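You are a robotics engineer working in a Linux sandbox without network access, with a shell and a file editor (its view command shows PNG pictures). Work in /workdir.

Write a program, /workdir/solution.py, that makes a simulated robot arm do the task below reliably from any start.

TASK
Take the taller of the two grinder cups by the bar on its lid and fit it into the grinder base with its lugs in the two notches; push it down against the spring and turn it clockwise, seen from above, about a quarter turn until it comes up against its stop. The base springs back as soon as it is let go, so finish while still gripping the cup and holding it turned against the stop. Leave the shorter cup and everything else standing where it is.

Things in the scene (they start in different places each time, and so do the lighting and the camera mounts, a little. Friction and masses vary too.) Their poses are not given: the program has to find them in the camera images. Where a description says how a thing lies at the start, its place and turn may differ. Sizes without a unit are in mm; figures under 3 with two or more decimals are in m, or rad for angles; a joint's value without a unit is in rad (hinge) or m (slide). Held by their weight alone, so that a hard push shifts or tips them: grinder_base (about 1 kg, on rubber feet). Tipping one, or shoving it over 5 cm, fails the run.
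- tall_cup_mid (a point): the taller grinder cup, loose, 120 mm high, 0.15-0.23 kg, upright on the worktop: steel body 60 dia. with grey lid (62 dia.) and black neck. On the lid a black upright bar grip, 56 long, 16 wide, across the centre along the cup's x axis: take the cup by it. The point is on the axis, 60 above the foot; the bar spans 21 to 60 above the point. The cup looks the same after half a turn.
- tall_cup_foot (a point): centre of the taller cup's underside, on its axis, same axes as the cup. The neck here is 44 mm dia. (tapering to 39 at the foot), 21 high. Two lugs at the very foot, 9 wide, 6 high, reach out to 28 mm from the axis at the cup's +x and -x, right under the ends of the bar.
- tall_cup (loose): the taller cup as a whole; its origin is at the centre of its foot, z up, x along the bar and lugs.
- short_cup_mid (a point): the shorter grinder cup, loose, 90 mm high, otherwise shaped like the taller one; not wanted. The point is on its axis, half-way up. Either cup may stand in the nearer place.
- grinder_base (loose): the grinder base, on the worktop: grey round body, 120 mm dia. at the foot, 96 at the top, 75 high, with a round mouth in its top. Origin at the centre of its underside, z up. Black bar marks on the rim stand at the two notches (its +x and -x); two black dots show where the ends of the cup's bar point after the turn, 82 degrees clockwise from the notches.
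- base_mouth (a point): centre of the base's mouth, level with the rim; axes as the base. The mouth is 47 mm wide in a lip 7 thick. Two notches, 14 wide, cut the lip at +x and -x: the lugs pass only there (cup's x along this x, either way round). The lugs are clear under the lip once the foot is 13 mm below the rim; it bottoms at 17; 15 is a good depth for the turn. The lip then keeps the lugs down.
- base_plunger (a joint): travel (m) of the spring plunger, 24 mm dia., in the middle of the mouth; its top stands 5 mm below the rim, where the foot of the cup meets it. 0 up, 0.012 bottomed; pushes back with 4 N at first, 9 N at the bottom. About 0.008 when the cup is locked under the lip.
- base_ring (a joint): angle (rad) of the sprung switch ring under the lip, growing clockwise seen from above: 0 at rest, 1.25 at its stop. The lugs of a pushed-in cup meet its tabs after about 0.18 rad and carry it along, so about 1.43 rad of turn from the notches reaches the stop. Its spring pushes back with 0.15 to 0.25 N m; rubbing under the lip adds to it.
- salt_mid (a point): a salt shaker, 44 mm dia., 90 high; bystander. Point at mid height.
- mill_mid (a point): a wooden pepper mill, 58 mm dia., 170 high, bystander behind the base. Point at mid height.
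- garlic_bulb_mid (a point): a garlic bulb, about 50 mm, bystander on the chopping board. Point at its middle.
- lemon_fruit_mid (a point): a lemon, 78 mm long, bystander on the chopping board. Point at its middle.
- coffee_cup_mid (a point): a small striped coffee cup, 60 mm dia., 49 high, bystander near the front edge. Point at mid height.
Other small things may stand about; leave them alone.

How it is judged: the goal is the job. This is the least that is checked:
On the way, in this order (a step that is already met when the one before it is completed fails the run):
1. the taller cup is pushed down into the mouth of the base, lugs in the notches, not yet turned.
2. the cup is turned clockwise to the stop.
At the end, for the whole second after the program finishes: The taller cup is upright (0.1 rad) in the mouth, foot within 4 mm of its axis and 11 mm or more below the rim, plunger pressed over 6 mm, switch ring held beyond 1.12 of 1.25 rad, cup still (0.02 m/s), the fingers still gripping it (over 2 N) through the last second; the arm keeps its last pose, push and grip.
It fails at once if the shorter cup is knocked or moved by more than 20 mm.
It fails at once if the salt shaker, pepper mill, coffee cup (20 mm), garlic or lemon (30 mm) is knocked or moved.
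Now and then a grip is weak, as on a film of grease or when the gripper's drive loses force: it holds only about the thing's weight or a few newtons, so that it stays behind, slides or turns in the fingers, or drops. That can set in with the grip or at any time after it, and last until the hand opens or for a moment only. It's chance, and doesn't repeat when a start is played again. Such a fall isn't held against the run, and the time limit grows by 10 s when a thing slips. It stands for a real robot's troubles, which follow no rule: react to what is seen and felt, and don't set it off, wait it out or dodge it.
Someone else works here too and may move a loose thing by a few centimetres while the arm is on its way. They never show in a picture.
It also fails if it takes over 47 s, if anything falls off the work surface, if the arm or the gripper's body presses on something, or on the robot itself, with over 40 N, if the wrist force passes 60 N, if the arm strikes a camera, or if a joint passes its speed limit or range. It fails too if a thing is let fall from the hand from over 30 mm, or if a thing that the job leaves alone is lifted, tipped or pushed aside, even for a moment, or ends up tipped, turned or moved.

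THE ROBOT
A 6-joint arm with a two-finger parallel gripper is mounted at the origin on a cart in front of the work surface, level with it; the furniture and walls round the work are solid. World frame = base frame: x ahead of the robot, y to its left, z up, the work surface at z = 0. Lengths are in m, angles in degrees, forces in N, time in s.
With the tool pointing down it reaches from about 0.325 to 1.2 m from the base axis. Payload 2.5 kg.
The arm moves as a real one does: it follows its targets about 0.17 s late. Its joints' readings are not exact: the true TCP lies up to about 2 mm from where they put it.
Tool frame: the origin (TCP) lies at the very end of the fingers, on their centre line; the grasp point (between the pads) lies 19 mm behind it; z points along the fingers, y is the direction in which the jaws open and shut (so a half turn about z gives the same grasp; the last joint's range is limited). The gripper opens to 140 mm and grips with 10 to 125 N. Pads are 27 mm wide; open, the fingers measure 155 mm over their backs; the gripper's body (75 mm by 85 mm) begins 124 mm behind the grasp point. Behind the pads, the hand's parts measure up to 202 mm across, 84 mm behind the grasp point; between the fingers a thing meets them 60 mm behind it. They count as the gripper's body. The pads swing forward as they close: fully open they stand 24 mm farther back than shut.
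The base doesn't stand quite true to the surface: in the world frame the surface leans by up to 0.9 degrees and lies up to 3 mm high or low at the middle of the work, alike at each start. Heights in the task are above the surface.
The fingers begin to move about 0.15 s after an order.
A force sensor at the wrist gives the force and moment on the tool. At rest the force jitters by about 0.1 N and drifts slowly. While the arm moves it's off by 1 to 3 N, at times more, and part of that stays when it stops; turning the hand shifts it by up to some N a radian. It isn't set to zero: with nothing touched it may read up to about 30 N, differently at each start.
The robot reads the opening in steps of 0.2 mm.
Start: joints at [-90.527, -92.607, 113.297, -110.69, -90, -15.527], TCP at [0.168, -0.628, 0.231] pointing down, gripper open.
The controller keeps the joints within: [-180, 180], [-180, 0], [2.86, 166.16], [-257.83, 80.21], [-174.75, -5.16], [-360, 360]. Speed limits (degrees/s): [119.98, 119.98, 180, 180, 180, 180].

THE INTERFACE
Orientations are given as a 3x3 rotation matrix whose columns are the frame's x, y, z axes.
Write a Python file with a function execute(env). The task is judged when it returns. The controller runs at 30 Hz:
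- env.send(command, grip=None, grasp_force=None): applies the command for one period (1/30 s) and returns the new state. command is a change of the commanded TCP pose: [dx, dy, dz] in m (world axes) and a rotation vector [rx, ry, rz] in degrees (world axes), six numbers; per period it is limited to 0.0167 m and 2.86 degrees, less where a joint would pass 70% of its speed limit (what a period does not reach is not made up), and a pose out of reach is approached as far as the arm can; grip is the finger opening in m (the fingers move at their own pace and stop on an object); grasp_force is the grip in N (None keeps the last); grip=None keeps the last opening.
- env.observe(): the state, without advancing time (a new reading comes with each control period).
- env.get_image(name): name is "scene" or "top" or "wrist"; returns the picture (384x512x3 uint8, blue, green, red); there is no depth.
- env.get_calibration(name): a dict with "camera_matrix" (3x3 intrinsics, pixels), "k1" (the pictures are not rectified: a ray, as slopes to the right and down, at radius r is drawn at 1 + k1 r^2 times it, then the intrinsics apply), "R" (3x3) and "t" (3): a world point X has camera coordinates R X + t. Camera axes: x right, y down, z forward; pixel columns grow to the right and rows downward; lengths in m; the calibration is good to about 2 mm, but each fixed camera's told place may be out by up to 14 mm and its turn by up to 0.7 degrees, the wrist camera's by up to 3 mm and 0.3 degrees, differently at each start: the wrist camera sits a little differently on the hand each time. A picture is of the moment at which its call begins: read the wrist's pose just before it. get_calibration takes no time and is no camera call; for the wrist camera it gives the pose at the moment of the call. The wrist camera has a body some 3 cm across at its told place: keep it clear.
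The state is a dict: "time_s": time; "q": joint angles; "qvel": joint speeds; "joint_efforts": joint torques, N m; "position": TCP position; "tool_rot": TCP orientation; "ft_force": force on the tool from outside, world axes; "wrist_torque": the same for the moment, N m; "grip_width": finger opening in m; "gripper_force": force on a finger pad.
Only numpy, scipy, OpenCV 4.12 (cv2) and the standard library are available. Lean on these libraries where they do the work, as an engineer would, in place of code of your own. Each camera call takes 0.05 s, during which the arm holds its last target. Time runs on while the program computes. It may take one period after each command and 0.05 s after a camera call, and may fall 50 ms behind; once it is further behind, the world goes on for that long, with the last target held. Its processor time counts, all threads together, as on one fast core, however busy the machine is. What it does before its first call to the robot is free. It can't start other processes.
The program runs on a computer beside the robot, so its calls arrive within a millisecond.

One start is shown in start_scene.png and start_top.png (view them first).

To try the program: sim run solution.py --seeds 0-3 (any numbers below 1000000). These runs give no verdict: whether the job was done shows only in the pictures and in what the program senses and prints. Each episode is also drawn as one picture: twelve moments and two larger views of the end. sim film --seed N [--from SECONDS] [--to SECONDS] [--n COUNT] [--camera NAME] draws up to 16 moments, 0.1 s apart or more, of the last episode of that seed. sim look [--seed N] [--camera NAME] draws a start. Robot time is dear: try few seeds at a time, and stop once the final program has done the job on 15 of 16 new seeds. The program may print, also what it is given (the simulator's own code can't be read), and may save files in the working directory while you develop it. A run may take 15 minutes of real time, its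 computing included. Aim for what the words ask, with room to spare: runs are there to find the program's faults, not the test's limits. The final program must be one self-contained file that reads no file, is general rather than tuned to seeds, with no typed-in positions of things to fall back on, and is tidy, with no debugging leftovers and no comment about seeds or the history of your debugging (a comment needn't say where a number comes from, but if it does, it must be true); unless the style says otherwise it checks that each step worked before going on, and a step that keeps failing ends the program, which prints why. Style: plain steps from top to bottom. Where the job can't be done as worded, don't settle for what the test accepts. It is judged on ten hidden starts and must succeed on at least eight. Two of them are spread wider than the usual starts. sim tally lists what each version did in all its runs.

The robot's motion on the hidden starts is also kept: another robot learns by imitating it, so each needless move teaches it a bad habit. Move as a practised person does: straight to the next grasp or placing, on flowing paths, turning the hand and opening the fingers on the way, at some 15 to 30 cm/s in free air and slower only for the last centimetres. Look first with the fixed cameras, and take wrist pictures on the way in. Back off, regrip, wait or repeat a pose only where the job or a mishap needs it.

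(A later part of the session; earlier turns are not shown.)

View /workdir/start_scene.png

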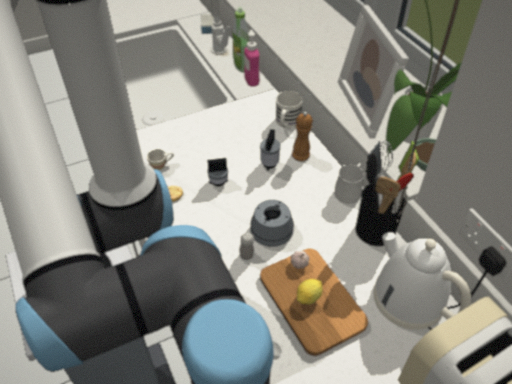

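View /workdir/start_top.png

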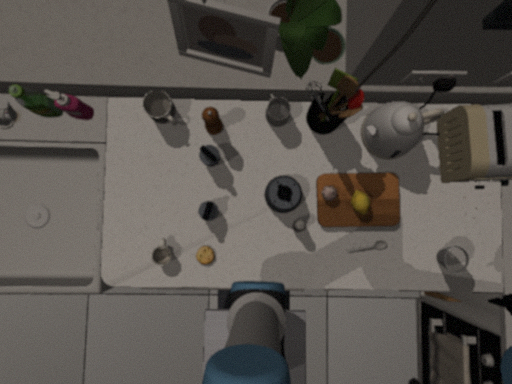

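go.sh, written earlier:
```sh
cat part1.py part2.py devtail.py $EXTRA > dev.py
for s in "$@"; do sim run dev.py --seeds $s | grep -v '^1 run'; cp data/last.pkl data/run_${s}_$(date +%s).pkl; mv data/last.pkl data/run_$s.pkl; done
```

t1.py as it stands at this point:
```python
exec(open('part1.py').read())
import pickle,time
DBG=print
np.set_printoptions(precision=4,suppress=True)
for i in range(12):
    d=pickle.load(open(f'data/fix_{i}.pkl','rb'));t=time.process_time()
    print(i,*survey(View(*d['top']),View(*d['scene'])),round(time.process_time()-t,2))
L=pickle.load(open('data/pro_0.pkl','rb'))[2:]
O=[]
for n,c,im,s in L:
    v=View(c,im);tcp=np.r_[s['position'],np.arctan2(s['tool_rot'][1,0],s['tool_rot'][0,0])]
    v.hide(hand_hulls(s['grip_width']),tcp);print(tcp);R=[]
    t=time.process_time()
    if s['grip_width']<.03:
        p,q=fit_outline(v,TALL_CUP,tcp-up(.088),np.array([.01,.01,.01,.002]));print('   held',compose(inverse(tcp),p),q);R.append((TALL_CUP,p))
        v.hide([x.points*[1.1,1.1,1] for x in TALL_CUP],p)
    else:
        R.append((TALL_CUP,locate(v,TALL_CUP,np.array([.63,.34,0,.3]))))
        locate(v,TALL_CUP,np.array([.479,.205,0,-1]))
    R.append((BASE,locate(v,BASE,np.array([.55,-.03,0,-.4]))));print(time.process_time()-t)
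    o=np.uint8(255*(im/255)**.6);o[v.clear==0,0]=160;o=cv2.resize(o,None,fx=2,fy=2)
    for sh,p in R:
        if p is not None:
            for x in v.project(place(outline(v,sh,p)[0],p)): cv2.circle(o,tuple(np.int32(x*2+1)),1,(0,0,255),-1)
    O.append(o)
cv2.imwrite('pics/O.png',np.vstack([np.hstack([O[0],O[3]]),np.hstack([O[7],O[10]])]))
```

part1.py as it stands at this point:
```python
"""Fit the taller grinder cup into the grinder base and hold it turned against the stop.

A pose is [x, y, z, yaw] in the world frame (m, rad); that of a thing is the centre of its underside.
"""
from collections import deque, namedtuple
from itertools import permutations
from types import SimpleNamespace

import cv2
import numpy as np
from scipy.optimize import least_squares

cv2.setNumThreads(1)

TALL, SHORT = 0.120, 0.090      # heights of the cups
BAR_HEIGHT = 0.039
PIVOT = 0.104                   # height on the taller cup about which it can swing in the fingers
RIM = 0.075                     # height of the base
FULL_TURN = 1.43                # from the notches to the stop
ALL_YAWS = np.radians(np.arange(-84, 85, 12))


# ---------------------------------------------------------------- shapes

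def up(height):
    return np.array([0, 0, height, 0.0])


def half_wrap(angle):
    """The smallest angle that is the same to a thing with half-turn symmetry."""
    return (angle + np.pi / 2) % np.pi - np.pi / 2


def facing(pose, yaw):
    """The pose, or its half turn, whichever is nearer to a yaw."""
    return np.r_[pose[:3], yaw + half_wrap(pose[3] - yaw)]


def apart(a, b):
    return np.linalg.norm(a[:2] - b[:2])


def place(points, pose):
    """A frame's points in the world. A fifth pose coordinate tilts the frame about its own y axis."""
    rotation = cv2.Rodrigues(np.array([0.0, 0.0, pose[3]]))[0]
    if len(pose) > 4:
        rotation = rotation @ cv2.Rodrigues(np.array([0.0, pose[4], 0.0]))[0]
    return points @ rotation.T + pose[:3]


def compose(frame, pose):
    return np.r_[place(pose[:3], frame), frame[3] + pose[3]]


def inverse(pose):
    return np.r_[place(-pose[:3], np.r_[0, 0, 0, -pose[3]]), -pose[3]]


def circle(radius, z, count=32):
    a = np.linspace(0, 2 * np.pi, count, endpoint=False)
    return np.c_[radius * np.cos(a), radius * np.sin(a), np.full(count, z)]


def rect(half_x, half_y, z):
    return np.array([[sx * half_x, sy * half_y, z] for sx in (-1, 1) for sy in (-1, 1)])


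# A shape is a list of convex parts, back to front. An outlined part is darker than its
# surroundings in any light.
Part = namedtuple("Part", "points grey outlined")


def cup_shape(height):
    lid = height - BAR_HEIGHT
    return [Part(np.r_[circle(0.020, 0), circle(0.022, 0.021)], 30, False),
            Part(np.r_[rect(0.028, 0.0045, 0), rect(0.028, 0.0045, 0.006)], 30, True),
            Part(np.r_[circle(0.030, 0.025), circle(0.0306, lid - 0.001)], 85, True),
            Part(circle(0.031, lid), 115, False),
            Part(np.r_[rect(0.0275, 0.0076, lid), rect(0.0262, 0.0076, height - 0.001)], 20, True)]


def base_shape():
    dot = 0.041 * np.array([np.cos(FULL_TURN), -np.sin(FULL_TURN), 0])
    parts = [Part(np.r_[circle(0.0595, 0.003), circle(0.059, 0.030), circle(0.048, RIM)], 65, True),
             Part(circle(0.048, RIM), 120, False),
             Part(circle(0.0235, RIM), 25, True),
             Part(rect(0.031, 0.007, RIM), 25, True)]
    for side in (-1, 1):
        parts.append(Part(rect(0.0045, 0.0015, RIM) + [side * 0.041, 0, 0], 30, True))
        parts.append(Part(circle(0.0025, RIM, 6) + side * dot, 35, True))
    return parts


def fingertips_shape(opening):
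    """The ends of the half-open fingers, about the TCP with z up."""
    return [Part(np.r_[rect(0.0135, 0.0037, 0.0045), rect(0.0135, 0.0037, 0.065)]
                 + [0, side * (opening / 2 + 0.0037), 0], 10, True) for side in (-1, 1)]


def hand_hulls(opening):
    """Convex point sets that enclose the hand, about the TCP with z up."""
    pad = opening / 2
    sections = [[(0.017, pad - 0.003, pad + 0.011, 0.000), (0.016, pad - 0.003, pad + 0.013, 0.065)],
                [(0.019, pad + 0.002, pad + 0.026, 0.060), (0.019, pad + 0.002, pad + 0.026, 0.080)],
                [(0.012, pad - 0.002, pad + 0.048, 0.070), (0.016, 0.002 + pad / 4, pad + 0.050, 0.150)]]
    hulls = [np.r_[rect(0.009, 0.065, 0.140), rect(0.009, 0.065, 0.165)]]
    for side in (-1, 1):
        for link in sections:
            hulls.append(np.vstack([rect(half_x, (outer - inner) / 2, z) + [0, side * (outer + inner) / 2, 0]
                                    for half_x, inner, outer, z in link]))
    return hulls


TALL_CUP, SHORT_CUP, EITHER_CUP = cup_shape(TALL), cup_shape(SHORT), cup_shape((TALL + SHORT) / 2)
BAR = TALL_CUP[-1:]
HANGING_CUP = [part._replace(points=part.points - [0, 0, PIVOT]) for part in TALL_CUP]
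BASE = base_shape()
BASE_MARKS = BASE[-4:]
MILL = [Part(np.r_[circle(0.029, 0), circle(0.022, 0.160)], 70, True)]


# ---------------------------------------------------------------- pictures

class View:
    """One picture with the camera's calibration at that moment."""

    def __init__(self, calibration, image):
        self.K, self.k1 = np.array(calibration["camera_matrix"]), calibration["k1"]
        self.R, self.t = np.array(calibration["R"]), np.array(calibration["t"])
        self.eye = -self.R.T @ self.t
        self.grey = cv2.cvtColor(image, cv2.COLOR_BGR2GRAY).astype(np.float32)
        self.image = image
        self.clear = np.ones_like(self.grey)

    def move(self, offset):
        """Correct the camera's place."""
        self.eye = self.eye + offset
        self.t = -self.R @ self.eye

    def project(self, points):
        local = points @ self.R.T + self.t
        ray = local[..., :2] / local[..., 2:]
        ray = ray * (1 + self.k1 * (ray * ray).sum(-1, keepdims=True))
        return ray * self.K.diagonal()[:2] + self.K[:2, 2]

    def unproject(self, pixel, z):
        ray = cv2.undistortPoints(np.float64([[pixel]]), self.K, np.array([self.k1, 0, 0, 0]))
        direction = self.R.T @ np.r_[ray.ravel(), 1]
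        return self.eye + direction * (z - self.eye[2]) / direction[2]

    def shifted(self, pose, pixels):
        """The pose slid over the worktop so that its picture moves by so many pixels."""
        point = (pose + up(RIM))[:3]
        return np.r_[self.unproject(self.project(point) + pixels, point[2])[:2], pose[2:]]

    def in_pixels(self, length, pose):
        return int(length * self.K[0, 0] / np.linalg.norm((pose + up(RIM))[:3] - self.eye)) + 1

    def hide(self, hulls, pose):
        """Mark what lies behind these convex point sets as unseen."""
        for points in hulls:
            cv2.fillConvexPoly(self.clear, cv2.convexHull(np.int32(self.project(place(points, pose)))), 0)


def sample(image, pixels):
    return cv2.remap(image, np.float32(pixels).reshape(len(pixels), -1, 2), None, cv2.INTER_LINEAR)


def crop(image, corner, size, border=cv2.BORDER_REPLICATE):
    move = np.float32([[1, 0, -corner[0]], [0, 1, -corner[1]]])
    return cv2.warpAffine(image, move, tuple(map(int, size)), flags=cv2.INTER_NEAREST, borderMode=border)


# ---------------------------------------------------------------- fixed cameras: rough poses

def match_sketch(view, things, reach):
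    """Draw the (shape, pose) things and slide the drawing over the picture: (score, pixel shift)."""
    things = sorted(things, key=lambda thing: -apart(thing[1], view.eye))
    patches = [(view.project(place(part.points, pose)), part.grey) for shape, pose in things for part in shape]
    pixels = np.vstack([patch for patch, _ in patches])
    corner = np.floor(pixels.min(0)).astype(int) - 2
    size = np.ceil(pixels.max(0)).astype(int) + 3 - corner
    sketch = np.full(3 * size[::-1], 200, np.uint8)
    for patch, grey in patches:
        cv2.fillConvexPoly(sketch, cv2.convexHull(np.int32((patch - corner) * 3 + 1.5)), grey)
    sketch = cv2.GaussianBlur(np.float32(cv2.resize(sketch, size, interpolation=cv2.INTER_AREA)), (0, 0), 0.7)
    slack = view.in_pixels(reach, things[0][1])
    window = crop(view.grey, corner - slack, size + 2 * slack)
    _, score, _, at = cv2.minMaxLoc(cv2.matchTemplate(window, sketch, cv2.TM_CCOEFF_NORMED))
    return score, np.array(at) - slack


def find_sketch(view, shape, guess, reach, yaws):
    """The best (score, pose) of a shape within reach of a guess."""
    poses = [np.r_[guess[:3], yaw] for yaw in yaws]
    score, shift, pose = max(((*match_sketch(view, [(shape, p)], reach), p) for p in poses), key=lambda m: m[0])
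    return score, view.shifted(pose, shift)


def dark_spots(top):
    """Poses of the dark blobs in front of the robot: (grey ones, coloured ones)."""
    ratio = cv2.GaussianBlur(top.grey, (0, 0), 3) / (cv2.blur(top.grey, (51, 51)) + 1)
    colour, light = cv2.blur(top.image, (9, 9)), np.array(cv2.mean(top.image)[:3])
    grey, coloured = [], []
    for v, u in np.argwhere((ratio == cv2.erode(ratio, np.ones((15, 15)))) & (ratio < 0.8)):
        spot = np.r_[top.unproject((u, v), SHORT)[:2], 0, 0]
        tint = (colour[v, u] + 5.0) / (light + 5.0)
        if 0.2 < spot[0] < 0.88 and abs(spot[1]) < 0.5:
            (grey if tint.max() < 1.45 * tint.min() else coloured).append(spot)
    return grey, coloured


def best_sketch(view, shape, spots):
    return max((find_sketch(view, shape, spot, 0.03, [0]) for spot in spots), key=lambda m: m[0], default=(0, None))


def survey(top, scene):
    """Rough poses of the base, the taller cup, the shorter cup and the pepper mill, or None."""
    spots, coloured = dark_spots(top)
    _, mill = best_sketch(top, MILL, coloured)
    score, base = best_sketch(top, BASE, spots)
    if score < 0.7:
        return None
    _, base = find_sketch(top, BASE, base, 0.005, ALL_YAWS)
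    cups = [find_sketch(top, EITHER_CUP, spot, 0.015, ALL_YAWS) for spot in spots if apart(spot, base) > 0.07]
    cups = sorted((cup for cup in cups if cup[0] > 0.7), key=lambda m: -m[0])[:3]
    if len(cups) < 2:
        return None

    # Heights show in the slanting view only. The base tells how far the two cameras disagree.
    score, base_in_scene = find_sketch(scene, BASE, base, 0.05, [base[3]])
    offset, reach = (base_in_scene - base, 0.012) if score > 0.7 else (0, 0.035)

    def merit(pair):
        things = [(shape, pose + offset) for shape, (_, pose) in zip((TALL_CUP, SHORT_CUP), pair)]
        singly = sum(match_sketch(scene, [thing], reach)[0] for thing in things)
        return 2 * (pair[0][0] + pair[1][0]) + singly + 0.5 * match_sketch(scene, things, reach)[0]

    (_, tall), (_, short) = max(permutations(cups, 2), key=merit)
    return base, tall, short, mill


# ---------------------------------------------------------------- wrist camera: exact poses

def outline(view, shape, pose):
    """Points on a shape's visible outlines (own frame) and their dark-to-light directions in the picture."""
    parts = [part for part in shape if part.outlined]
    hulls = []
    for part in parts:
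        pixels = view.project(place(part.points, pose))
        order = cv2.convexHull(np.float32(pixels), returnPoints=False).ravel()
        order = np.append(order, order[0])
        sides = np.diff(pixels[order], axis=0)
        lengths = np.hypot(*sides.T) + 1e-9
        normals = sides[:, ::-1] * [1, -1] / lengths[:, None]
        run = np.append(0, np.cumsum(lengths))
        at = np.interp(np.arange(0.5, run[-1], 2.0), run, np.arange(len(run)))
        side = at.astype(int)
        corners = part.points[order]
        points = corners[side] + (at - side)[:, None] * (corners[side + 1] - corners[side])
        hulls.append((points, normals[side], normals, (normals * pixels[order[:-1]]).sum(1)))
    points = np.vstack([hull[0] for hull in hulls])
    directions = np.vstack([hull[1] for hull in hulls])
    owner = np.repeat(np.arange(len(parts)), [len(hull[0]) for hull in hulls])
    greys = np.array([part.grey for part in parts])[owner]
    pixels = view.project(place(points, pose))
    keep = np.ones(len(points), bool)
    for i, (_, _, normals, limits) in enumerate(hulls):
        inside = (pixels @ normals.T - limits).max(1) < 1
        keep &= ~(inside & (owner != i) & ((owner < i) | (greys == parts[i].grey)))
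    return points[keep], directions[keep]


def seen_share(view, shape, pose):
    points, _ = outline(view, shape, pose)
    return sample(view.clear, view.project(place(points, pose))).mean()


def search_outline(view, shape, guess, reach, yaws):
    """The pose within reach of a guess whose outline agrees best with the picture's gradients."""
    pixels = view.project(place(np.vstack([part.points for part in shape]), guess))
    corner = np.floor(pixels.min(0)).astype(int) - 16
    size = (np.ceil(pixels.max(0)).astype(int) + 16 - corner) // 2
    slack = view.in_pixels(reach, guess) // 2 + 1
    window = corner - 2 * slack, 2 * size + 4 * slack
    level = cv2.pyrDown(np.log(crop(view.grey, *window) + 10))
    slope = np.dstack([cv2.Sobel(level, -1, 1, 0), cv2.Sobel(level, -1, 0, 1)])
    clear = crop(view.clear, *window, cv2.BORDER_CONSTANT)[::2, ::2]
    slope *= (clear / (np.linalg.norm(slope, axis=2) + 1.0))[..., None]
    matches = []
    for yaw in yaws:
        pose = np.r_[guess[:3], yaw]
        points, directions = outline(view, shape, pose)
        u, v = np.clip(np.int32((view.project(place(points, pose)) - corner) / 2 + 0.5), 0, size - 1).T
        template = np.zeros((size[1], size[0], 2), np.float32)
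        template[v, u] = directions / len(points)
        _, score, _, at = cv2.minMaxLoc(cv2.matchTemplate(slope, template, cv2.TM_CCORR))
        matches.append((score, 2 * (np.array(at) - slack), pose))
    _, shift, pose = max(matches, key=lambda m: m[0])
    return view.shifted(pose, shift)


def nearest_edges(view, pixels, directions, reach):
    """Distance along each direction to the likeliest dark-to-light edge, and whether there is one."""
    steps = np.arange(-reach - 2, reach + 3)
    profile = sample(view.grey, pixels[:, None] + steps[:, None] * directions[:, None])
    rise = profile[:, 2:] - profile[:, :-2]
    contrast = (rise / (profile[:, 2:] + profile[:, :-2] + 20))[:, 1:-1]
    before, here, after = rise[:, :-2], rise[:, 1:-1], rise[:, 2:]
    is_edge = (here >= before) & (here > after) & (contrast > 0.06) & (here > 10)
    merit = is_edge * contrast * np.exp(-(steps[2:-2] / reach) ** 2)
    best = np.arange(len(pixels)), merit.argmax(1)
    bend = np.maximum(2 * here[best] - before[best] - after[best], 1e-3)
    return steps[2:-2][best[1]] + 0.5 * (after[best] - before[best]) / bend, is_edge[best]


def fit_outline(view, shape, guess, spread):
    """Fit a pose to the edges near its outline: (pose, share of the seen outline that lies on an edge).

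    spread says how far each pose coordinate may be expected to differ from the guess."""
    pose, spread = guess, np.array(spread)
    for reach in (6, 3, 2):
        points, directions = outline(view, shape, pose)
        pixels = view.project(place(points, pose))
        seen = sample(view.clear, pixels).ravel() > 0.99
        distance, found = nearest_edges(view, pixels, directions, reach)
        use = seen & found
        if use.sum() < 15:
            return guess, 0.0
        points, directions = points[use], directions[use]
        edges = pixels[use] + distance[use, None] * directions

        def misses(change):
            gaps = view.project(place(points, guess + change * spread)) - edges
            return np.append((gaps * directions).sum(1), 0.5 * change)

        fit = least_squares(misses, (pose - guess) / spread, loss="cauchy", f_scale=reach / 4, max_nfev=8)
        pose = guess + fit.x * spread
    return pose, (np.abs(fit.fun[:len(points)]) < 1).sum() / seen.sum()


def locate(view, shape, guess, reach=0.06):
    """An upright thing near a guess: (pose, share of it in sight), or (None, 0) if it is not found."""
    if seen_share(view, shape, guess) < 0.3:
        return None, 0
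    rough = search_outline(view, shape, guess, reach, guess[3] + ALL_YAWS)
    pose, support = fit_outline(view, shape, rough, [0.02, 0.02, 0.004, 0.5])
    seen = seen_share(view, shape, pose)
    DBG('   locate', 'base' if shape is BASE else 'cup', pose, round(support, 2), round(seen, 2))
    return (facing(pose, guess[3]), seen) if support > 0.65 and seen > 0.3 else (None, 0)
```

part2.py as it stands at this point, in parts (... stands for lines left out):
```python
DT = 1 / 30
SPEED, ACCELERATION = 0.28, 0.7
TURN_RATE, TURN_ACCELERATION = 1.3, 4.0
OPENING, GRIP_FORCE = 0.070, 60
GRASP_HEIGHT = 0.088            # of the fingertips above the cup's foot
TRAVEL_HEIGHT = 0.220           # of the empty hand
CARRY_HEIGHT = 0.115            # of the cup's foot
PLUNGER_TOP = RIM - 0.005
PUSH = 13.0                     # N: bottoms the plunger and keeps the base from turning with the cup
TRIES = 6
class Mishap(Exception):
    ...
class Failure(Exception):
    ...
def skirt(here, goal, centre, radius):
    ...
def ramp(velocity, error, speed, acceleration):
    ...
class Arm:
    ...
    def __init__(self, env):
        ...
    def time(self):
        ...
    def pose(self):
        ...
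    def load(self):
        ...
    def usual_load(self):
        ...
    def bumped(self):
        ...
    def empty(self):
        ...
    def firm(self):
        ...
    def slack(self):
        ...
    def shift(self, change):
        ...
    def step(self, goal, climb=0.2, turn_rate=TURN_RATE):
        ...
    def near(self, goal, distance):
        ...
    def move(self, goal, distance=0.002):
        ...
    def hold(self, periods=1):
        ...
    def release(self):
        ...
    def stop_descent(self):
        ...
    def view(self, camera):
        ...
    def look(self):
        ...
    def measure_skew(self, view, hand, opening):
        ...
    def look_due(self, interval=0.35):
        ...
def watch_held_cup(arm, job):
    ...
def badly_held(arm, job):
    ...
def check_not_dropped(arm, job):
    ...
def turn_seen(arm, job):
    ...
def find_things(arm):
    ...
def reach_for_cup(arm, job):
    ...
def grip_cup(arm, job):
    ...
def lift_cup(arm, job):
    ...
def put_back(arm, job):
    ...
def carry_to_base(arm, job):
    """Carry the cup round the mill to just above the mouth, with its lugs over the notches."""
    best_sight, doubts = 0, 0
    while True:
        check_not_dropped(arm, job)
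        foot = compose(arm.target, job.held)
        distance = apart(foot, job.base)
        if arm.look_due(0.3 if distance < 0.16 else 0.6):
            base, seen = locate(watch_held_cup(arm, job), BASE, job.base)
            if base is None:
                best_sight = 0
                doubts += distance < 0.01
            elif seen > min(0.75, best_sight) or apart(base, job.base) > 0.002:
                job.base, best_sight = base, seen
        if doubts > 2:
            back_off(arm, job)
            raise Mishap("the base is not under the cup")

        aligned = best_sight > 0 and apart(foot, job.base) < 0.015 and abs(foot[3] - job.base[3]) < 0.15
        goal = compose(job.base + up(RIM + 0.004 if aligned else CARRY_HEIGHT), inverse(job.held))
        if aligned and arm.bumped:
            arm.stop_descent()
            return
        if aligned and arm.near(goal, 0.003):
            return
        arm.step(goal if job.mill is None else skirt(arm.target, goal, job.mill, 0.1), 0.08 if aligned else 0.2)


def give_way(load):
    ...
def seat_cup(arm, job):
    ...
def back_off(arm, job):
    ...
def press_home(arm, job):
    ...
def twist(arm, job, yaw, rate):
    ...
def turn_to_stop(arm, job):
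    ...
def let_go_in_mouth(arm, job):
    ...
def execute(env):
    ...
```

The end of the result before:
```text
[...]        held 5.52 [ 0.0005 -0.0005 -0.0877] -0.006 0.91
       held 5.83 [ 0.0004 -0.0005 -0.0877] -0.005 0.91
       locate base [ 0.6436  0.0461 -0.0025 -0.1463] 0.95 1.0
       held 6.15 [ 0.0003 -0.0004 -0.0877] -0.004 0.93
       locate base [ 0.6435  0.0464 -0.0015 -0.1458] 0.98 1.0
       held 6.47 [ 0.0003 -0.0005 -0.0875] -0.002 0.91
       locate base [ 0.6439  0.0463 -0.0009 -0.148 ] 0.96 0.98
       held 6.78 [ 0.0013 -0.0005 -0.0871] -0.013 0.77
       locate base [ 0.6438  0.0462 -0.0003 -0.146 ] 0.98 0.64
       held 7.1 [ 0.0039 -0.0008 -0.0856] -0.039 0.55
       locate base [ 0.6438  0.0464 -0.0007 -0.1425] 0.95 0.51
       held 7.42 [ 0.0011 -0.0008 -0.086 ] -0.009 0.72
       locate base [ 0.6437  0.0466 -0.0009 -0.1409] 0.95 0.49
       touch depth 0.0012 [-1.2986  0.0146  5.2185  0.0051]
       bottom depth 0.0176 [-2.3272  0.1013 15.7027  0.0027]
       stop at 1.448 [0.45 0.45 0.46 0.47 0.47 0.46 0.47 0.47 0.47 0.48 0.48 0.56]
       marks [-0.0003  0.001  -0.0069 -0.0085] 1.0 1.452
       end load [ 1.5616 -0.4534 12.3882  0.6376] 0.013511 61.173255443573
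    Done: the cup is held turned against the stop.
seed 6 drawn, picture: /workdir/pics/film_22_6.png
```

```bash
cd /workdir; cat > t5.py <<'E'
exec(open('lib.py').read())
truth={0:-.576,1:.543,2:-.495,3:.1,4:-.49,6:-.146}
for i in range(12):
    d=pickle.load(open(f'data/fix_{i}.pkl','rb'));top=View(*d['top']);b,c,s,m=survey(top,View(*d['scene']))
    ring=np.array([place(circle(r,RIM),b*[1,1,1,0]) for r in (.026,.029,.032)]);a=np.linspace(0,2*np.pi,32,endpoint=False)
    y=np.angle(-(sample(top.grey,top.project(ring))*np.exp(2j*a)).sum())/2
    print(i,round(b[3],2),round(y,2),truth.get(i),end=' | ')
    g,cl=dark_spots(top);col=cv2.blur(top.image,(9,9));light=np.array(cv2.mean(top.image)[:3])
    for sp in g+cl:
        u,v=np.int32(top.project((sp+up(SHORT))[:3])+.5);t=(col[v,u]+5.)/(light+5)
        if t[2]/t[0]>1.2 or min(apart(sp,x) for x in (b,c,s))<.03: print('%s(%.2f %.2f t%.2f s%.2f)'%('*'*int(min(apart(sp,x) for x in (b,c,s))<.03),*sp[:2],t[2]/t[0],find_sketch(top,MILL,sp,.03,[0])[0]),end=' ')
    print()
E
python3 t5.py
cat > t6.py <<'E'
exec(open('lib.py').read())
DBG=lambda *a:0
S={1:([.6149,.1828,-.003,-2.909],[.5043,.1243,-.001,-2.6]),2:([.6352,.3195,-.004,-1.003],[.6355,-.0286,-.003,-3.64]),3:([.682,.2023,-.003,-2.116],[.5022,-.0694,0,-3.04]),4:([.6677,.2284,-.007,.819],[.6432,.042,-.006,-.49]),6:([.5657,.174,.001,-1.57],[.6438,.0463,-.001,-.146])}
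C=[];B=[]
for k,(c0,b0) in S.items():
    c0=np.array(c0);b0=np.array(b0);cv=[];bv=[]
    for n,c,im,s in load(k):
        if n!='wrist':continue
        v=View(c,im);h=tcp(s);v.hide(hand_hulls(s['grip_width']),h)
        if s['grip_width']>.05:
            p,q=locate(v,TALL_CUP,c0)
            if q>.8 and apart(p,c0)<.006: cv.append(v);c1=p
        else: v.hide([x.points*[1.15,1.15,1] for x in TALL_CUP],h-up(.09))
        p,q=locate(v,BASE,b0)
        if q>.4 and h[2]>.17 and apart(p,b0)<.006: bv.append(v);b1=p
    C.append((cv,c1));B.append((bv,b1))
def bundle(G,mk,q):
    x=np.r_[np.concatenate([np.r_[g[1],0] for g in G]),q];n=5*len(G);xi=x.copy()
    def sd(v,p,q,e):
        out=[]
        for part in mk(q):
            px=v.project(place(part.points,p));o=cv2.convexHull(np.float32(px),returnPoints=False).ravel();h=px[o];s=np.roll(h,-1,0)-h
            nn=s[:,::-1]*[1,-1]/np.hypot(*s.T)[:,None];out.append((e@nn.T-(nn*h).sum(1)).max(1))
        return np.array(out)
    for it in range(3):
        E=[]
        for j,(vs,_) in enumerate(G):
          for v in vs:
            P=x[5*j:5*j+4];p,d=outline(v,mk(x[n:]),P);px=v.project(place(p,P));di,f=nearest_edges(v,px,d,2);f&=sample(v.clear,px).ravel()>.99
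            E.append((j,v,(px+di[:,None]*d)[f],np.abs(sd(v,P,x[n:],px[f])).argmin(0)))
        r=least_squares(lambda x:np.concatenate([sd(v,x[5*j:5*j+4],x[n:],e)[o,np.arange(len(o))]+1000*x[5*j+4] for j,v,e,o in E]+[(x-xi)*100]),x,loss='cauchy',f_scale=.5,x_scale=.001,max_nfev=15);x=r.x
    print(np.c_[x[:n].reshape(-1,5)*[1,1,1,1,1000],(x-xi)[:n].reshape(-1,5)[:,:3]],x[n:],np.median(abs(r.fun)))
bundle(C,lambda q:[Part(np.r_[circle(q[6],q[0]),circle(.031,q[1])],85,True),Part(np.r_[rect(q[2],q[3],.081),rect(q[4],q[5],.119)],20,True)],[.025,.08,.028,.008,.027,.0075,.03])
bundle(B,lambda q:[Part(np.r_[circle(q[0],.003),circle(q[1],q[2]),circle(q[3],RIM)],65,True),Part(circle(.0235,RIM),25,True),Part(rect(q[4],.007,RIM),25,True)]+[p._replace(points=p.points*[1+10*q[5+i%2],1+10*q[5+i%2],1]) for i,p in enumerate(BASE[4:])],[.0595,.059,.03,.048,.031,0,0])
E
python3 t6.py
```

```text
0 -0.63 -0.59 -0.576 | (0.81 -0.26 t1.36 s0.43) *(0.62 0.36 t0.90 s0.90) *(0.54 -0.04 t0.90 s0.73) *(0.48 0.21 t0.87 s0.92) (0.74 0.06 t2.17 s0.87) (0.56 -0.20 t2.27 s0.47) (0.56 -0.29 t2.27 s0.35) (0.56 -0.41 t2.29 s0.50) (0.45 -0.41 t2.21 s0.59) (0.45 -0.32 t2.26 s0.53) (0.45 -0.20 t2.23 s0.58) 
1 0.63 0.49 0.543 | (0.79 -0.23 t1.30 s0.46) *(0.61 0.20 t0.88 s0.80) *(0.50 0.14 t0.84 s0.69) *(0.39 0.22 t0.88 s0.82) (0.70 0.11 t2.20 s0.84) (0.54 -0.38 t2.27 s0.46) (0.52 -0.17 t1.53 s0.46) (0.44 -0.39 t2.26 s0.44) (0.43 -0.32 t2.27 s0.50) (0.43 -0.18 t2.26 s0.56) 
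2 1.05 -0.5 -0.495 | *(0.65 -0.02 t0.91 s0.67) *(0.63 0.33 t0.96 s0.82) *(0.45 0.18 t0.95 s0.83) (0.34 0.14 t1.39 s0.69) (0.82 -0.25 t1.58 s0.39) (0.68 0.12 t2.21 s0.88) (0.57 -0.29 t2.37 s0.37) (0.57 -0.20 t2.36 s0.52) (0.56 -0.41 t2.35 s0.45) (0.50 -0.27 t2.05 s0.44) (0.50 -0.38 t2.32 s0.62) (0.46 -0.41 t2.35 s0.64) (0.45 -0.31 t2.33 s0.50) (0.45 -0.21 t2.34 s0.58) 
3 0.0 -0.01 0.1 | (0.81 -0.26 t1.42 s0.48) *(0.69 0.17 t0.93 s0.88) *(0.50 -0.08 t0.93 s0.65) *(0.43 0.21 t0.95 s0.82) (0.70 0.06 t2.28 s0.94) (0.56 -0.21 t2.27 s0.47) (0.56 -0.42 t2.30 s0.42) (0.56 -0.25 t1.89 s0.48) (0.46 -0.39 t2.36 s0.62) (0.45 -0.21 t2.27 s0.55) (0.45 -0.42 t2.31 s0.59) 
4 -0.42 -0.46 -0.49 | *(0.64 0.21 t1.01 s0.89) *(0.63 0.05 t1.06 s0.67) *(0.44 0.18 t1.01 s0.82) (0.79 -0.25 t1.55 s0.46) (0.72 0.10 t2.42 s0.89) (0.53 -0.19 t2.00 s0.44) (0.47 -0.33 t2.65 s0.45) (0.44 -0.40 t2.57 s0.57) (0.43 -0.19 t2.57 s0.55) 
5 -0.21 -0.19 None | (0.87 -0.44 t1.22 s0.27) (0.81 0.30 t1.22 s0.37) (0.81 0.45 t1.20 s0.28) *(0.60 0.28 t1.13 s0.73) *(0.54 0.09 t1.10 s0.63) *(0.42 0.27 t1.11 s0.80) (0.80 -0.25 t1.57 s0.47) (0.73 0.10 t2.66 s0.92) (0.53 -0.21 t1.81 s0.44) (0.48 -0.30 t2.86 s0.37) (0.45 -0.40 t2.73 s0.63) (0.44 -0.19 t2.72 s0.59) (0.31 0.15 t1.68 s0.55) 
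6 -0.21 -0.11 -0.146 | (0.81 -0.26 t1.29 s0.44) (0.72 0.12 t1.43 s0.93) *(0.64 0.04 t0.96 s0.70) *(0.62 0.25 t0.97 s0.80) *(0.56 0.17 t0.97 s0.88) (0.47 -0.21 t1.79 s0.50) (0.48 -0.36 t2.07 s0.57) (0.45 -0.42 t2.10 s0.51) 
7 -0.42 -0.33 None | *(0.64 0.26 t0.98 s0.90) *(0.48 0.07 t0.98 s0.80) *(0.41 0.18 t0.95 s0.88) (0.81 -0.25 t1.52 s0.45) (0.68 0.11 t2.42 s0.95) (0.56 -0.40 t2.52 s0.41) (0.56 -0.19 t2.20 s0.39) (0.48 -0.36 t2.64 s0.62) (0.46 -0.41 t2.55 s0.59) (0.45 -0.20 t2.47 s0.57) 
8 0.42 0.33 None | (0.87 -0.45 t1.23 s0.29) (0.81 -0.48 t1.24 s0.18) (0.81 -0.39 t1.23 s0.37) (0.82 0.06 t1.25 s0.33) (0.82 0.24 t1.25 s0.33) (0.81 0.13 t1.25 s0.32) (0.82 0.42 t1.25 s0.30) (0.81 -0.07 t1.22 s0.42) (0.80 0.32 t1.26 s0.47) (0.75 -0.35 t1.24 s0.34) (0.68 -0.34 t1.20 s0.27) *(0.65 0.10 t1.07 s0.67) *(0.60 0.20 t1.12 s0.76) *(0.52 0.28 t1.13 s0.79) (0.38 -0.15 t1.21 s0.60) (0.81 -0.26 t1.65 s0.46) (0.60 -0.05 t2.87 s0.91) (0.47 -0.32 t2.99 s0.53) (0.45 -0.41 t2.79 s0.59) (0.45 -0.20 t2.86 s0.59) 
9 0.21 0.34 None | (0.82 -0.25 t1.40 s0.44) *(0.61 0.19 t1.02 s0.78) *(0.54 -0.08 t0.98 s0.62) *(0.38 0.34 t1.04 s0.79) (0.71 0.10 t2.50 s0.90) (0.55 -0.23 t1.79 s0.45) (0.47 -0.34 t2.67 s0.53) (0.46 -0.40 t2.50 s0.60) (0.45 -0.19 t2.50 s0.62) 
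10 -0.42 -0.37 None | (0.80 -0.25 t1.37 s0.47) *(0.63 0.02 t0.96 s0.67) *(0.52 0.21 t0.96 s0.86) *(0.42 0.20 t0.97 s0.84) (0.70 0.14 t1.59 s0.94) (0.55 -0.40 t2.31 s0.45) (0.56 -0.18 t1.97 s0.48) (0.53 -0.25 t1.64 s0.41) (0.47 -0.32 t2.17 s0.50) (0.45 -0.40 t2.23 s0.57) (0.44 -0.19 t1.96 s0.52) 
11 -0.63 -0.52 None | (0.80 -0.25 t1.43 s0.43) *(0.60 0.26 t0.86 s0.83) *(0.40 -0.10 t0.91 s0.65) *(0.34 0.32 t0.91 s0.72) (0.67 0.05 t2.24 s0.87) (0.55 -0.38 t2.21 s0.58) (0.54 -0.19 t2.31 s0.43) (0.52 -0.28 t1.82 s0.50) (0.43 -0.38 t2.23 s0.63) (0.42 -0.22 t2.23 s0.51) (0.30 0.14 t1.51 s0.71) 
[[ 0.6172  0.1809 -0.0014 -2.9103 -0.0911  0.0002  0.0002  0.0017]
 [ 0.6336  0.3224 -0.0059 -1.003  -0.3695 -0.0002  0.0008 -0.001 ]
 [ 0.683   0.2032 -0.0037 -2.1156 -0.3109  0.0006  0.0006 -0.0005]
 [ 0.6676  0.2293 -0.0054  0.8186 -0.1202 -0.      0.0003  0.0024]
 [ 0.5654  0.1752  0.0021 -1.5704 -0.0563  0.0001  0.0003  0.0019]] [0.0189 0.0759 0.0272 0.0076 0.0258 0.0074 0.0294] 0.21490160141678322
[[ 0.5068  0.1225 -0.0014 -2.6009  0.0059 -0.     -0.0005 -0.0009]
 [ 0.6374 -0.0274 -0.0054 -3.6379  0.0171 -0.0006  0.0009 -0.003 ]
 [ 0.5034 -0.0697 -0.0004 -3.0388 -0.0757  0.0006  0.0002 -0.0022]
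 [ 0.6434  0.0425 -0.0088 -0.4921 -0.1901 -0.0003  0.0004 -0.0039]
 [ 0.6432  0.0474 -0.001  -0.1488 -0.0158  0.0005  0.0009  0.0001]] [ 0.0593  0.059   0.0311  0.0476  0.0315 -0.0023 -0.0022] 0.227803139741528
```

```bash
cd /workdir; cat > ed.py <<'E'
def rep(f,a,b):
    s=open(f).read(); assert a in s,a; open(f,'w').write(s.replace(a,b))
E
python3 - <<'E'
from ed import rep
rep('part1.py',"tint.max() < 1.45 * tint.min()","tint[2] < 1.27 * tint[0]")
rep('part1.py',"coloured","brown")
rep('part1.py',"    _, base = find_sketch(top, BASE, base, 0.005, ALL_YAWS)\n","    base[3] = notch_direction(top, base)\n")
rep('part1.py',"def survey(",'''def notch_direction(view, base):
    """The direction in which the lip round the mouth is darkest."""
    ring = np.vstack([circle(radius, RIM) for radius in (0.026, 0.029, 0.032)])
    levels = sample(view.grey, view.project(ring + base[:3])).ravel()
    return np.angle(-levels @ np.exp(2j * np.arctan2(ring[:, 1], ring[:, 0]))) / 2


def survey(''')
rep('part1.py',"0.041","0.040")
rep('part1.py',"rect(0.031, 0.007","rect(0.0315, 0.007")
rep('part2.py','''            elif seen > min(0.75, best_sight) or apart(base, job.base) > 0.002:
                job.base, best_sight = base, seen
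''','''            elif seen > min(0.75, best_sight) or apart(base, job.base) > 0.003:
                job.base, best_sight = base, seen
            else:
                job.base[:3] = base[:3]     # half hidden by the cup, it shows its yaw less well
''')
rep('part2.py',"RIM + 0.004 if","RIM + 0.005 if")
E
cat > q.sh <<'E'
for s in "$@"; do sh go.sh $s > data/log_$s.txt; grep -v -E 'locate|held [0-9]|skew|drawn|printed|\[weak\].* 0.026' data/log_$s.txt | sed 's/(forces smoothed.*limit)//'; done
E
sh q.sh 5 7 8 9 10 11
```

```text
seed 5: stopped at 47.00 s: out of time (47.0 s, 0.18 s of it while the program computed)
  peaks : {'wrist_N': 21.24, 'joint_speed': 0.41}
    [ 0.5396  0.0923  0.     -0.2201] [0.4126 0.267  0.     0.8378] [ 0.6014  0.2798  0.     -0.4189] [0.7439 0.1061 0.     0.    ]
          [firm/open] 5.35 0.013969 59.6
       touch depth -0.0198 [-0.1618  0.4075 -1.1402 -0.0536]
    At 8.2 s the cup has slipped in the fingers.
          [firm/open] 9.98 0.013969 60.8
       bottom depth 0.0167 [-3.7567  0.4079 14.4097 -0.079 ]
       stop at 1.447 [-0.23 -0.22 -0.22 -0.21 -0.21 -0.22 -0.23 -0.22 -0.22 -0.22 -0.23 -0.11]
       marks [-0.0008 -0.0004  0.0005 -0.0145] 1.0 1.445
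       end load [-1.6793 -0.66   12.1823 -0.0943] 0.013969 61.82571887969971
       stop at 1.5 [-0.09 -0.08 -0.08 -0.08 -0.08 -0.08 -0.08 -0.09 -0.08 -0.08 -0.08 -0.07]
       marks [ 0.0005  0.0004  0.0002 -0.0659] 1.0 1.447
       end load [ 0.0374  0.902  11.7619 -0.0705] 0.013969 61.812450885772705
       stop at 1.501 [-0.08 -0.08 -0.07 -0.08 -0.07 -0.08 -0.07 -0.07 -0.07 -0.08 -0.07 -0.08]
       marks [ 0.      0.0001  0.0001 -0.0642] 0.96 1.45
       end load [ 0.4354  1.2586 12.2289 -0.0658] 0.013969 61.86465382575989
    At 17.4 s the cup could not be held against the stop.
          [firm/open] 17.92 0.013969 60.6
       bottom depth 0.017 [-3.4468  1.0488 17.62   -0.1175]
       stop at 1.443 [-0.23 -0.23 -0.24 -0.23 -0.23 -0.24 -0.23 -0.23 -0.23 -0.24 -0.23 -0.13]
       marks [ 0.0006  0.0001 -0.0005 -0.013 ] 1.0 1.443
       end load [-2.2512  0.4081 11.0879 -0.1379] 0.013969 61.49192690849304
       stop at 1.502 [-0.13 -0.13 -0.12 -0.12 -0.12 -0.13 -0.13 -0.11 -0.12 -0.13 -0.13 -0.11]
       marks [ 0.0004  0.0002  0.0003 -0.07  ] 1.0 1.445
       end load [-0.0137  1.342  10.507  -0.1165] 0.013969 61.47510766983032
       stop at 1.505 [-0.11 -0.11 -0.1  -0.1  -0.1  -0.1  -0.1  -0.1  -0.1  -0.09 -0.1  -0.09]
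       marks [ 0.0003 -0.      0.0001 -0.0696] 0.96 1.447
       end load [-0.0447  1.1496 11.7477 -0.0845] 0.013969 61.628737449645996
    At 25.3 s the cup could not be held against the stop.
          [firm/open] 25.85 0.013969 60.5
       bottom depth 0.0171 [-3.3097  0.8905 17.0888 -0.1788]
       stop at 1.447 [-0.21 -0.22 -0.21 -0.21 -0.22 -0.21 -0.22 -0.22 -0.23 -0.23 -0.16 -0.06]
       marks [-0.0007 -0.     -0.0001 -0.0098] 1.0 1.45
       end load [ 0.8253  2.7289 12.3412 -0.0729] 0.013969 61.52410418371101
       stop at 1.505 [-0.07 -0.08 -0.06 -0.07 -0.06 -0.05 -0.07 -0.07 -0.06 -0.06 -0.06 -0.05]
       marks [-0.0001 -0.0002  0.     -0.0647] 1.0 1.453
       end load [ 0.6168  1.5139 12.7452 -0.0527] 0.013969 61.483276218109495
       stop at 1.502 [-0.07 -0.05 -0.05 -0.04 -0.06 -0.06 -0.05 -0.05 -0.05 -0.05 -0.05 -0.05]
       marks [ 0.0001 -0.0001 -0.     -0.0642] 1.0 1.451
       end load [ 1.072   1.545  12.75   -0.0475] 0.013969 61.475449313556965
    At 33.3 s the cup could not be held against the stop.
          [firm/open] 33.85 0.013969 60.6
       bottom depth 0.0169 [-2.9652  0.8597 14.9561 -0.2248]
       stop at 1.442 [-0.25 -0.25 -0.24 -0.23 -0.24 -0.24 -0.24 -0.25 -0.23 -0.24 -0.23 -0.15]
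       marks [ 0.0003  0.      0.     -0.0058] 1.0 1.448
       end load [-2.1824  1.3897 11.6998 -0.1129] 0.013969 61.627103090286255
       stop at 1.503 [-0.12 -0.12 -0.11 -0.1  -0.12 -0.1  -0.11 -0.1  -0.11 -0.12 -0.1  -0.1 ]
       marks [ 0.0007 -0.0001 -0.0004 -0.0657] 0.96 1.45
       end load [ 0.0181  1.5007 10.5744 -0.1025] 0.013969 61.51411414146423
       stop at 1.505 [-0.09 -0.08 -0.08 -0.08 -0.08 -0.08 -0.09 -0.08 -0.09 -0.08 -0.07 -0.07]
       marks [ 0.0002 -0.0002  0.0002 -0.0688] 1.0 1.448
       end load [ 0.5243  1.3513 11.3691 -0.0786] 0.013969 61.61352753639221
    At 41.3 s the cup could not be held against the stop.
          [firm/open] 41.75 0.013969 60.6
       bottom depth 0.017 [-3.1809  1.0534 17.5777 -0.2783]
       stop at 1.444 [-0.22 -0.23 -0.23 -0.21 -0.22 -0.23 -0.22 -0.21 -0.22 -0.22 -0.22 -0.1 ]
       marks [ 0.0001 -0.0001  0.0001 -0.0069] 1.0 1.45
       end load [-0.1748  3.0056 12.3437 -0.069 ] 0.013969 61.63421988487244
       stop at 1.505 [-0.07 -0.07 -0.07 -0.07 -0.06 -0.06 -0.07 -0.05 -0.06 -0.05 -0.06 -0.05]
       marks [ 0.0001 -0.0003  0.     -0.0667] 0.88 1.45
       end load [ 0.6316  1.53   11.8635 -0.0477] 0.013969 61.52338743209839
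       stop at 1.5 [-0.05 -0.04 -0.06 -0.03 -0.03 -0.04 -0.05 -0.04 -0.04 -0.04 -0.03 -0.04]
       marks [ 0.0001  0.     -0.0001 -0.0609] 0.96 1.452
       end load [ 0.8807  1.3908 12.1403 -0.0356] 0.013969 61.54215931892395
seed 7: ran (14.38 s, 0.18 s of it while the program computed)
  peaks : {'wrist_N': 16.2, 'joint_speed': 0.32}
    [ 0.478   0.0732  0.     -3.4546] [0.6382 0.2586 0.     1.2566] [ 0.4124  0.1812  0.     -0.4189] [0.6939 0.1213 0.     0.    ]
          [firm/open] 5.58 0.01374 59.6
       touch depth 0.0032 [-0.2173  0.3114  4.4737  0.0031]
       bottom depth 0.0281 [-1.034   0.5322 13.0567  0.0125]
       stop at 1.453 [0.22 0.21 0.2  0.21 0.22 0.21 0.21 0.21 0.22 0.21 0.22 0.33]
       marks [ 0.0006  0.0001 -0.0016 -0.0126] 0.96 1.453
       end load [-1.3079  1.5641 12.2973  0.2824] 0.014427 60.93650241578871
    Done: the cup is held turned against the stop.
seed 8: ran (12.87 s, 0.15 s of it while the program computed)
  peaks : {'wrist_N': 19.09, 'joint_speed': 0.35}; upsets: ['tall_cup was moved 16 mm at 4.4 s']
    [0.6574 0.095  0.     0.3304] [0.5176 0.2771 0.     0.2094] [ 0.5995  0.1984  0.     -0.4189] [ 0.6137 -0.058   0.      0.    ]
          [firm/open] 5.48 0.01374 59.5
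       touch depth 0.0022 [-1.7069  0.4436  5.3565  0.0045]
       bottom depth 0.0178 [-3.791   0.2265 16.4947 -0.0018]
       stop at 1.448 [0.29 0.3  0.3  0.28 0.3  0.29 0.3  0.29 0.3  0.3  0.31 0.41]
       marks [-0.0005 -0.0001  0.0005 -0.018 ] 1.0 1.443
       end load [-2.8022 -2.0584 11.6063  0.3821] 0.013969 60.7832407951355
    Done: the cup is held turned against the stop.
seed 9: ran (13.86 s, 0.11 s of it while the program computed)
  peaks : {'wrist_N': 18.42, 'joint_speed': 0.35}; upsets: ['tall_cup was moved 22 mm at 4.5 s']
    [ 0.5355 -0.0813  0.      0.345 ] [ 0.3803  0.3417  0.     -1.4661] [ 0.6155  0.1941  0.     -0.4189] [0.7326 0.1047 0.     0.    ]
          [firm/open] 5.72 0.01374 60.6
       touch depth -0.0002 [-1.6263  1.0356  5.4976 -0.013 ]
       bottom depth 0.0177 [-2.8653  2.2381 17.1588 -0.0079]
       stop at 1.448 [0.28 0.28 0.27 0.28 0.27 0.27 0.28 0.27 0.28 0.27 0.27 0.35]
       marks [-0.0008 -0.0009  0.0019 -0.0106] 1.0 1.45
       end load [-2.2786 -1.6017 13.0665  0.4184] 0.01374 61.47535443305969
    Done: the cup is held turned against the stop.
seed 10: ran (12.7 s, 0.15 s of it while the program computed)
  peaks : {'wrist_N': 16.83, 'joint_speed': 0.35}
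    [ 0.631   0.018   0.     -0.3891] [ 0.5155  0.2138  0.     -0.2094] [ 0.4222  0.2009  0.     -0.4189] [0.7232 0.1486 0.     0.    ]
          [firm/open] 5.22 0.013969 59.7
       touch depth 0.0041 [-1.7314  0.3226  5.2748 -0.0158]
       bottom depth 0.0178 [-3.693   0.6784 14.1763 -0.0094]
       stop at 1.448 [0.3  0.3  0.31 0.31 0.3  0.31 0.32 0.31 0.31 0.33 0.32 0.41]
       marks [-0.001  -0.0007 -0.0003 -0.0038] 1.0 1.457
       end load [-2.5946 -0.6565 12.3023  0.5188] 0.013969 60.91060639841161
    Done: the cup is held turned against the stop.
seed 11: ran (13.57 s, 0.14 s of it while the program computed)
  peaks : {'wrist_N': 16.89, 'joint_speed': 0.64}
    [ 0.4009 -0.0998  0.     -0.5353] [0.3388 0.3214 0.     1.0472] [0.6027 0.2652 0.     0.2094] [0.6838 0.0508 0.     0.    ]
          [firm/open] 5.58 0.013969 58.8
       touch depth 0.0022 [-1.0829  1.5114  4.54   -0.009 ]
       bottom depth 0.0178 [-2.662   1.7075 12.7397 -0.0143]
       stop at 1.453 [0.16 0.16 0.18 0.17 0.18 0.17 0.17 0.16 0.16 0.17 0.16 0.28]
       marks [-0.0006  0.0013  0.0002 -0.0179] 1.0 1.448
       end load [-2.4416  0.5738 11.9286  0.2535] 0.013969 59.92627501487732
    Done: the cup is held turned against the stop.
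```

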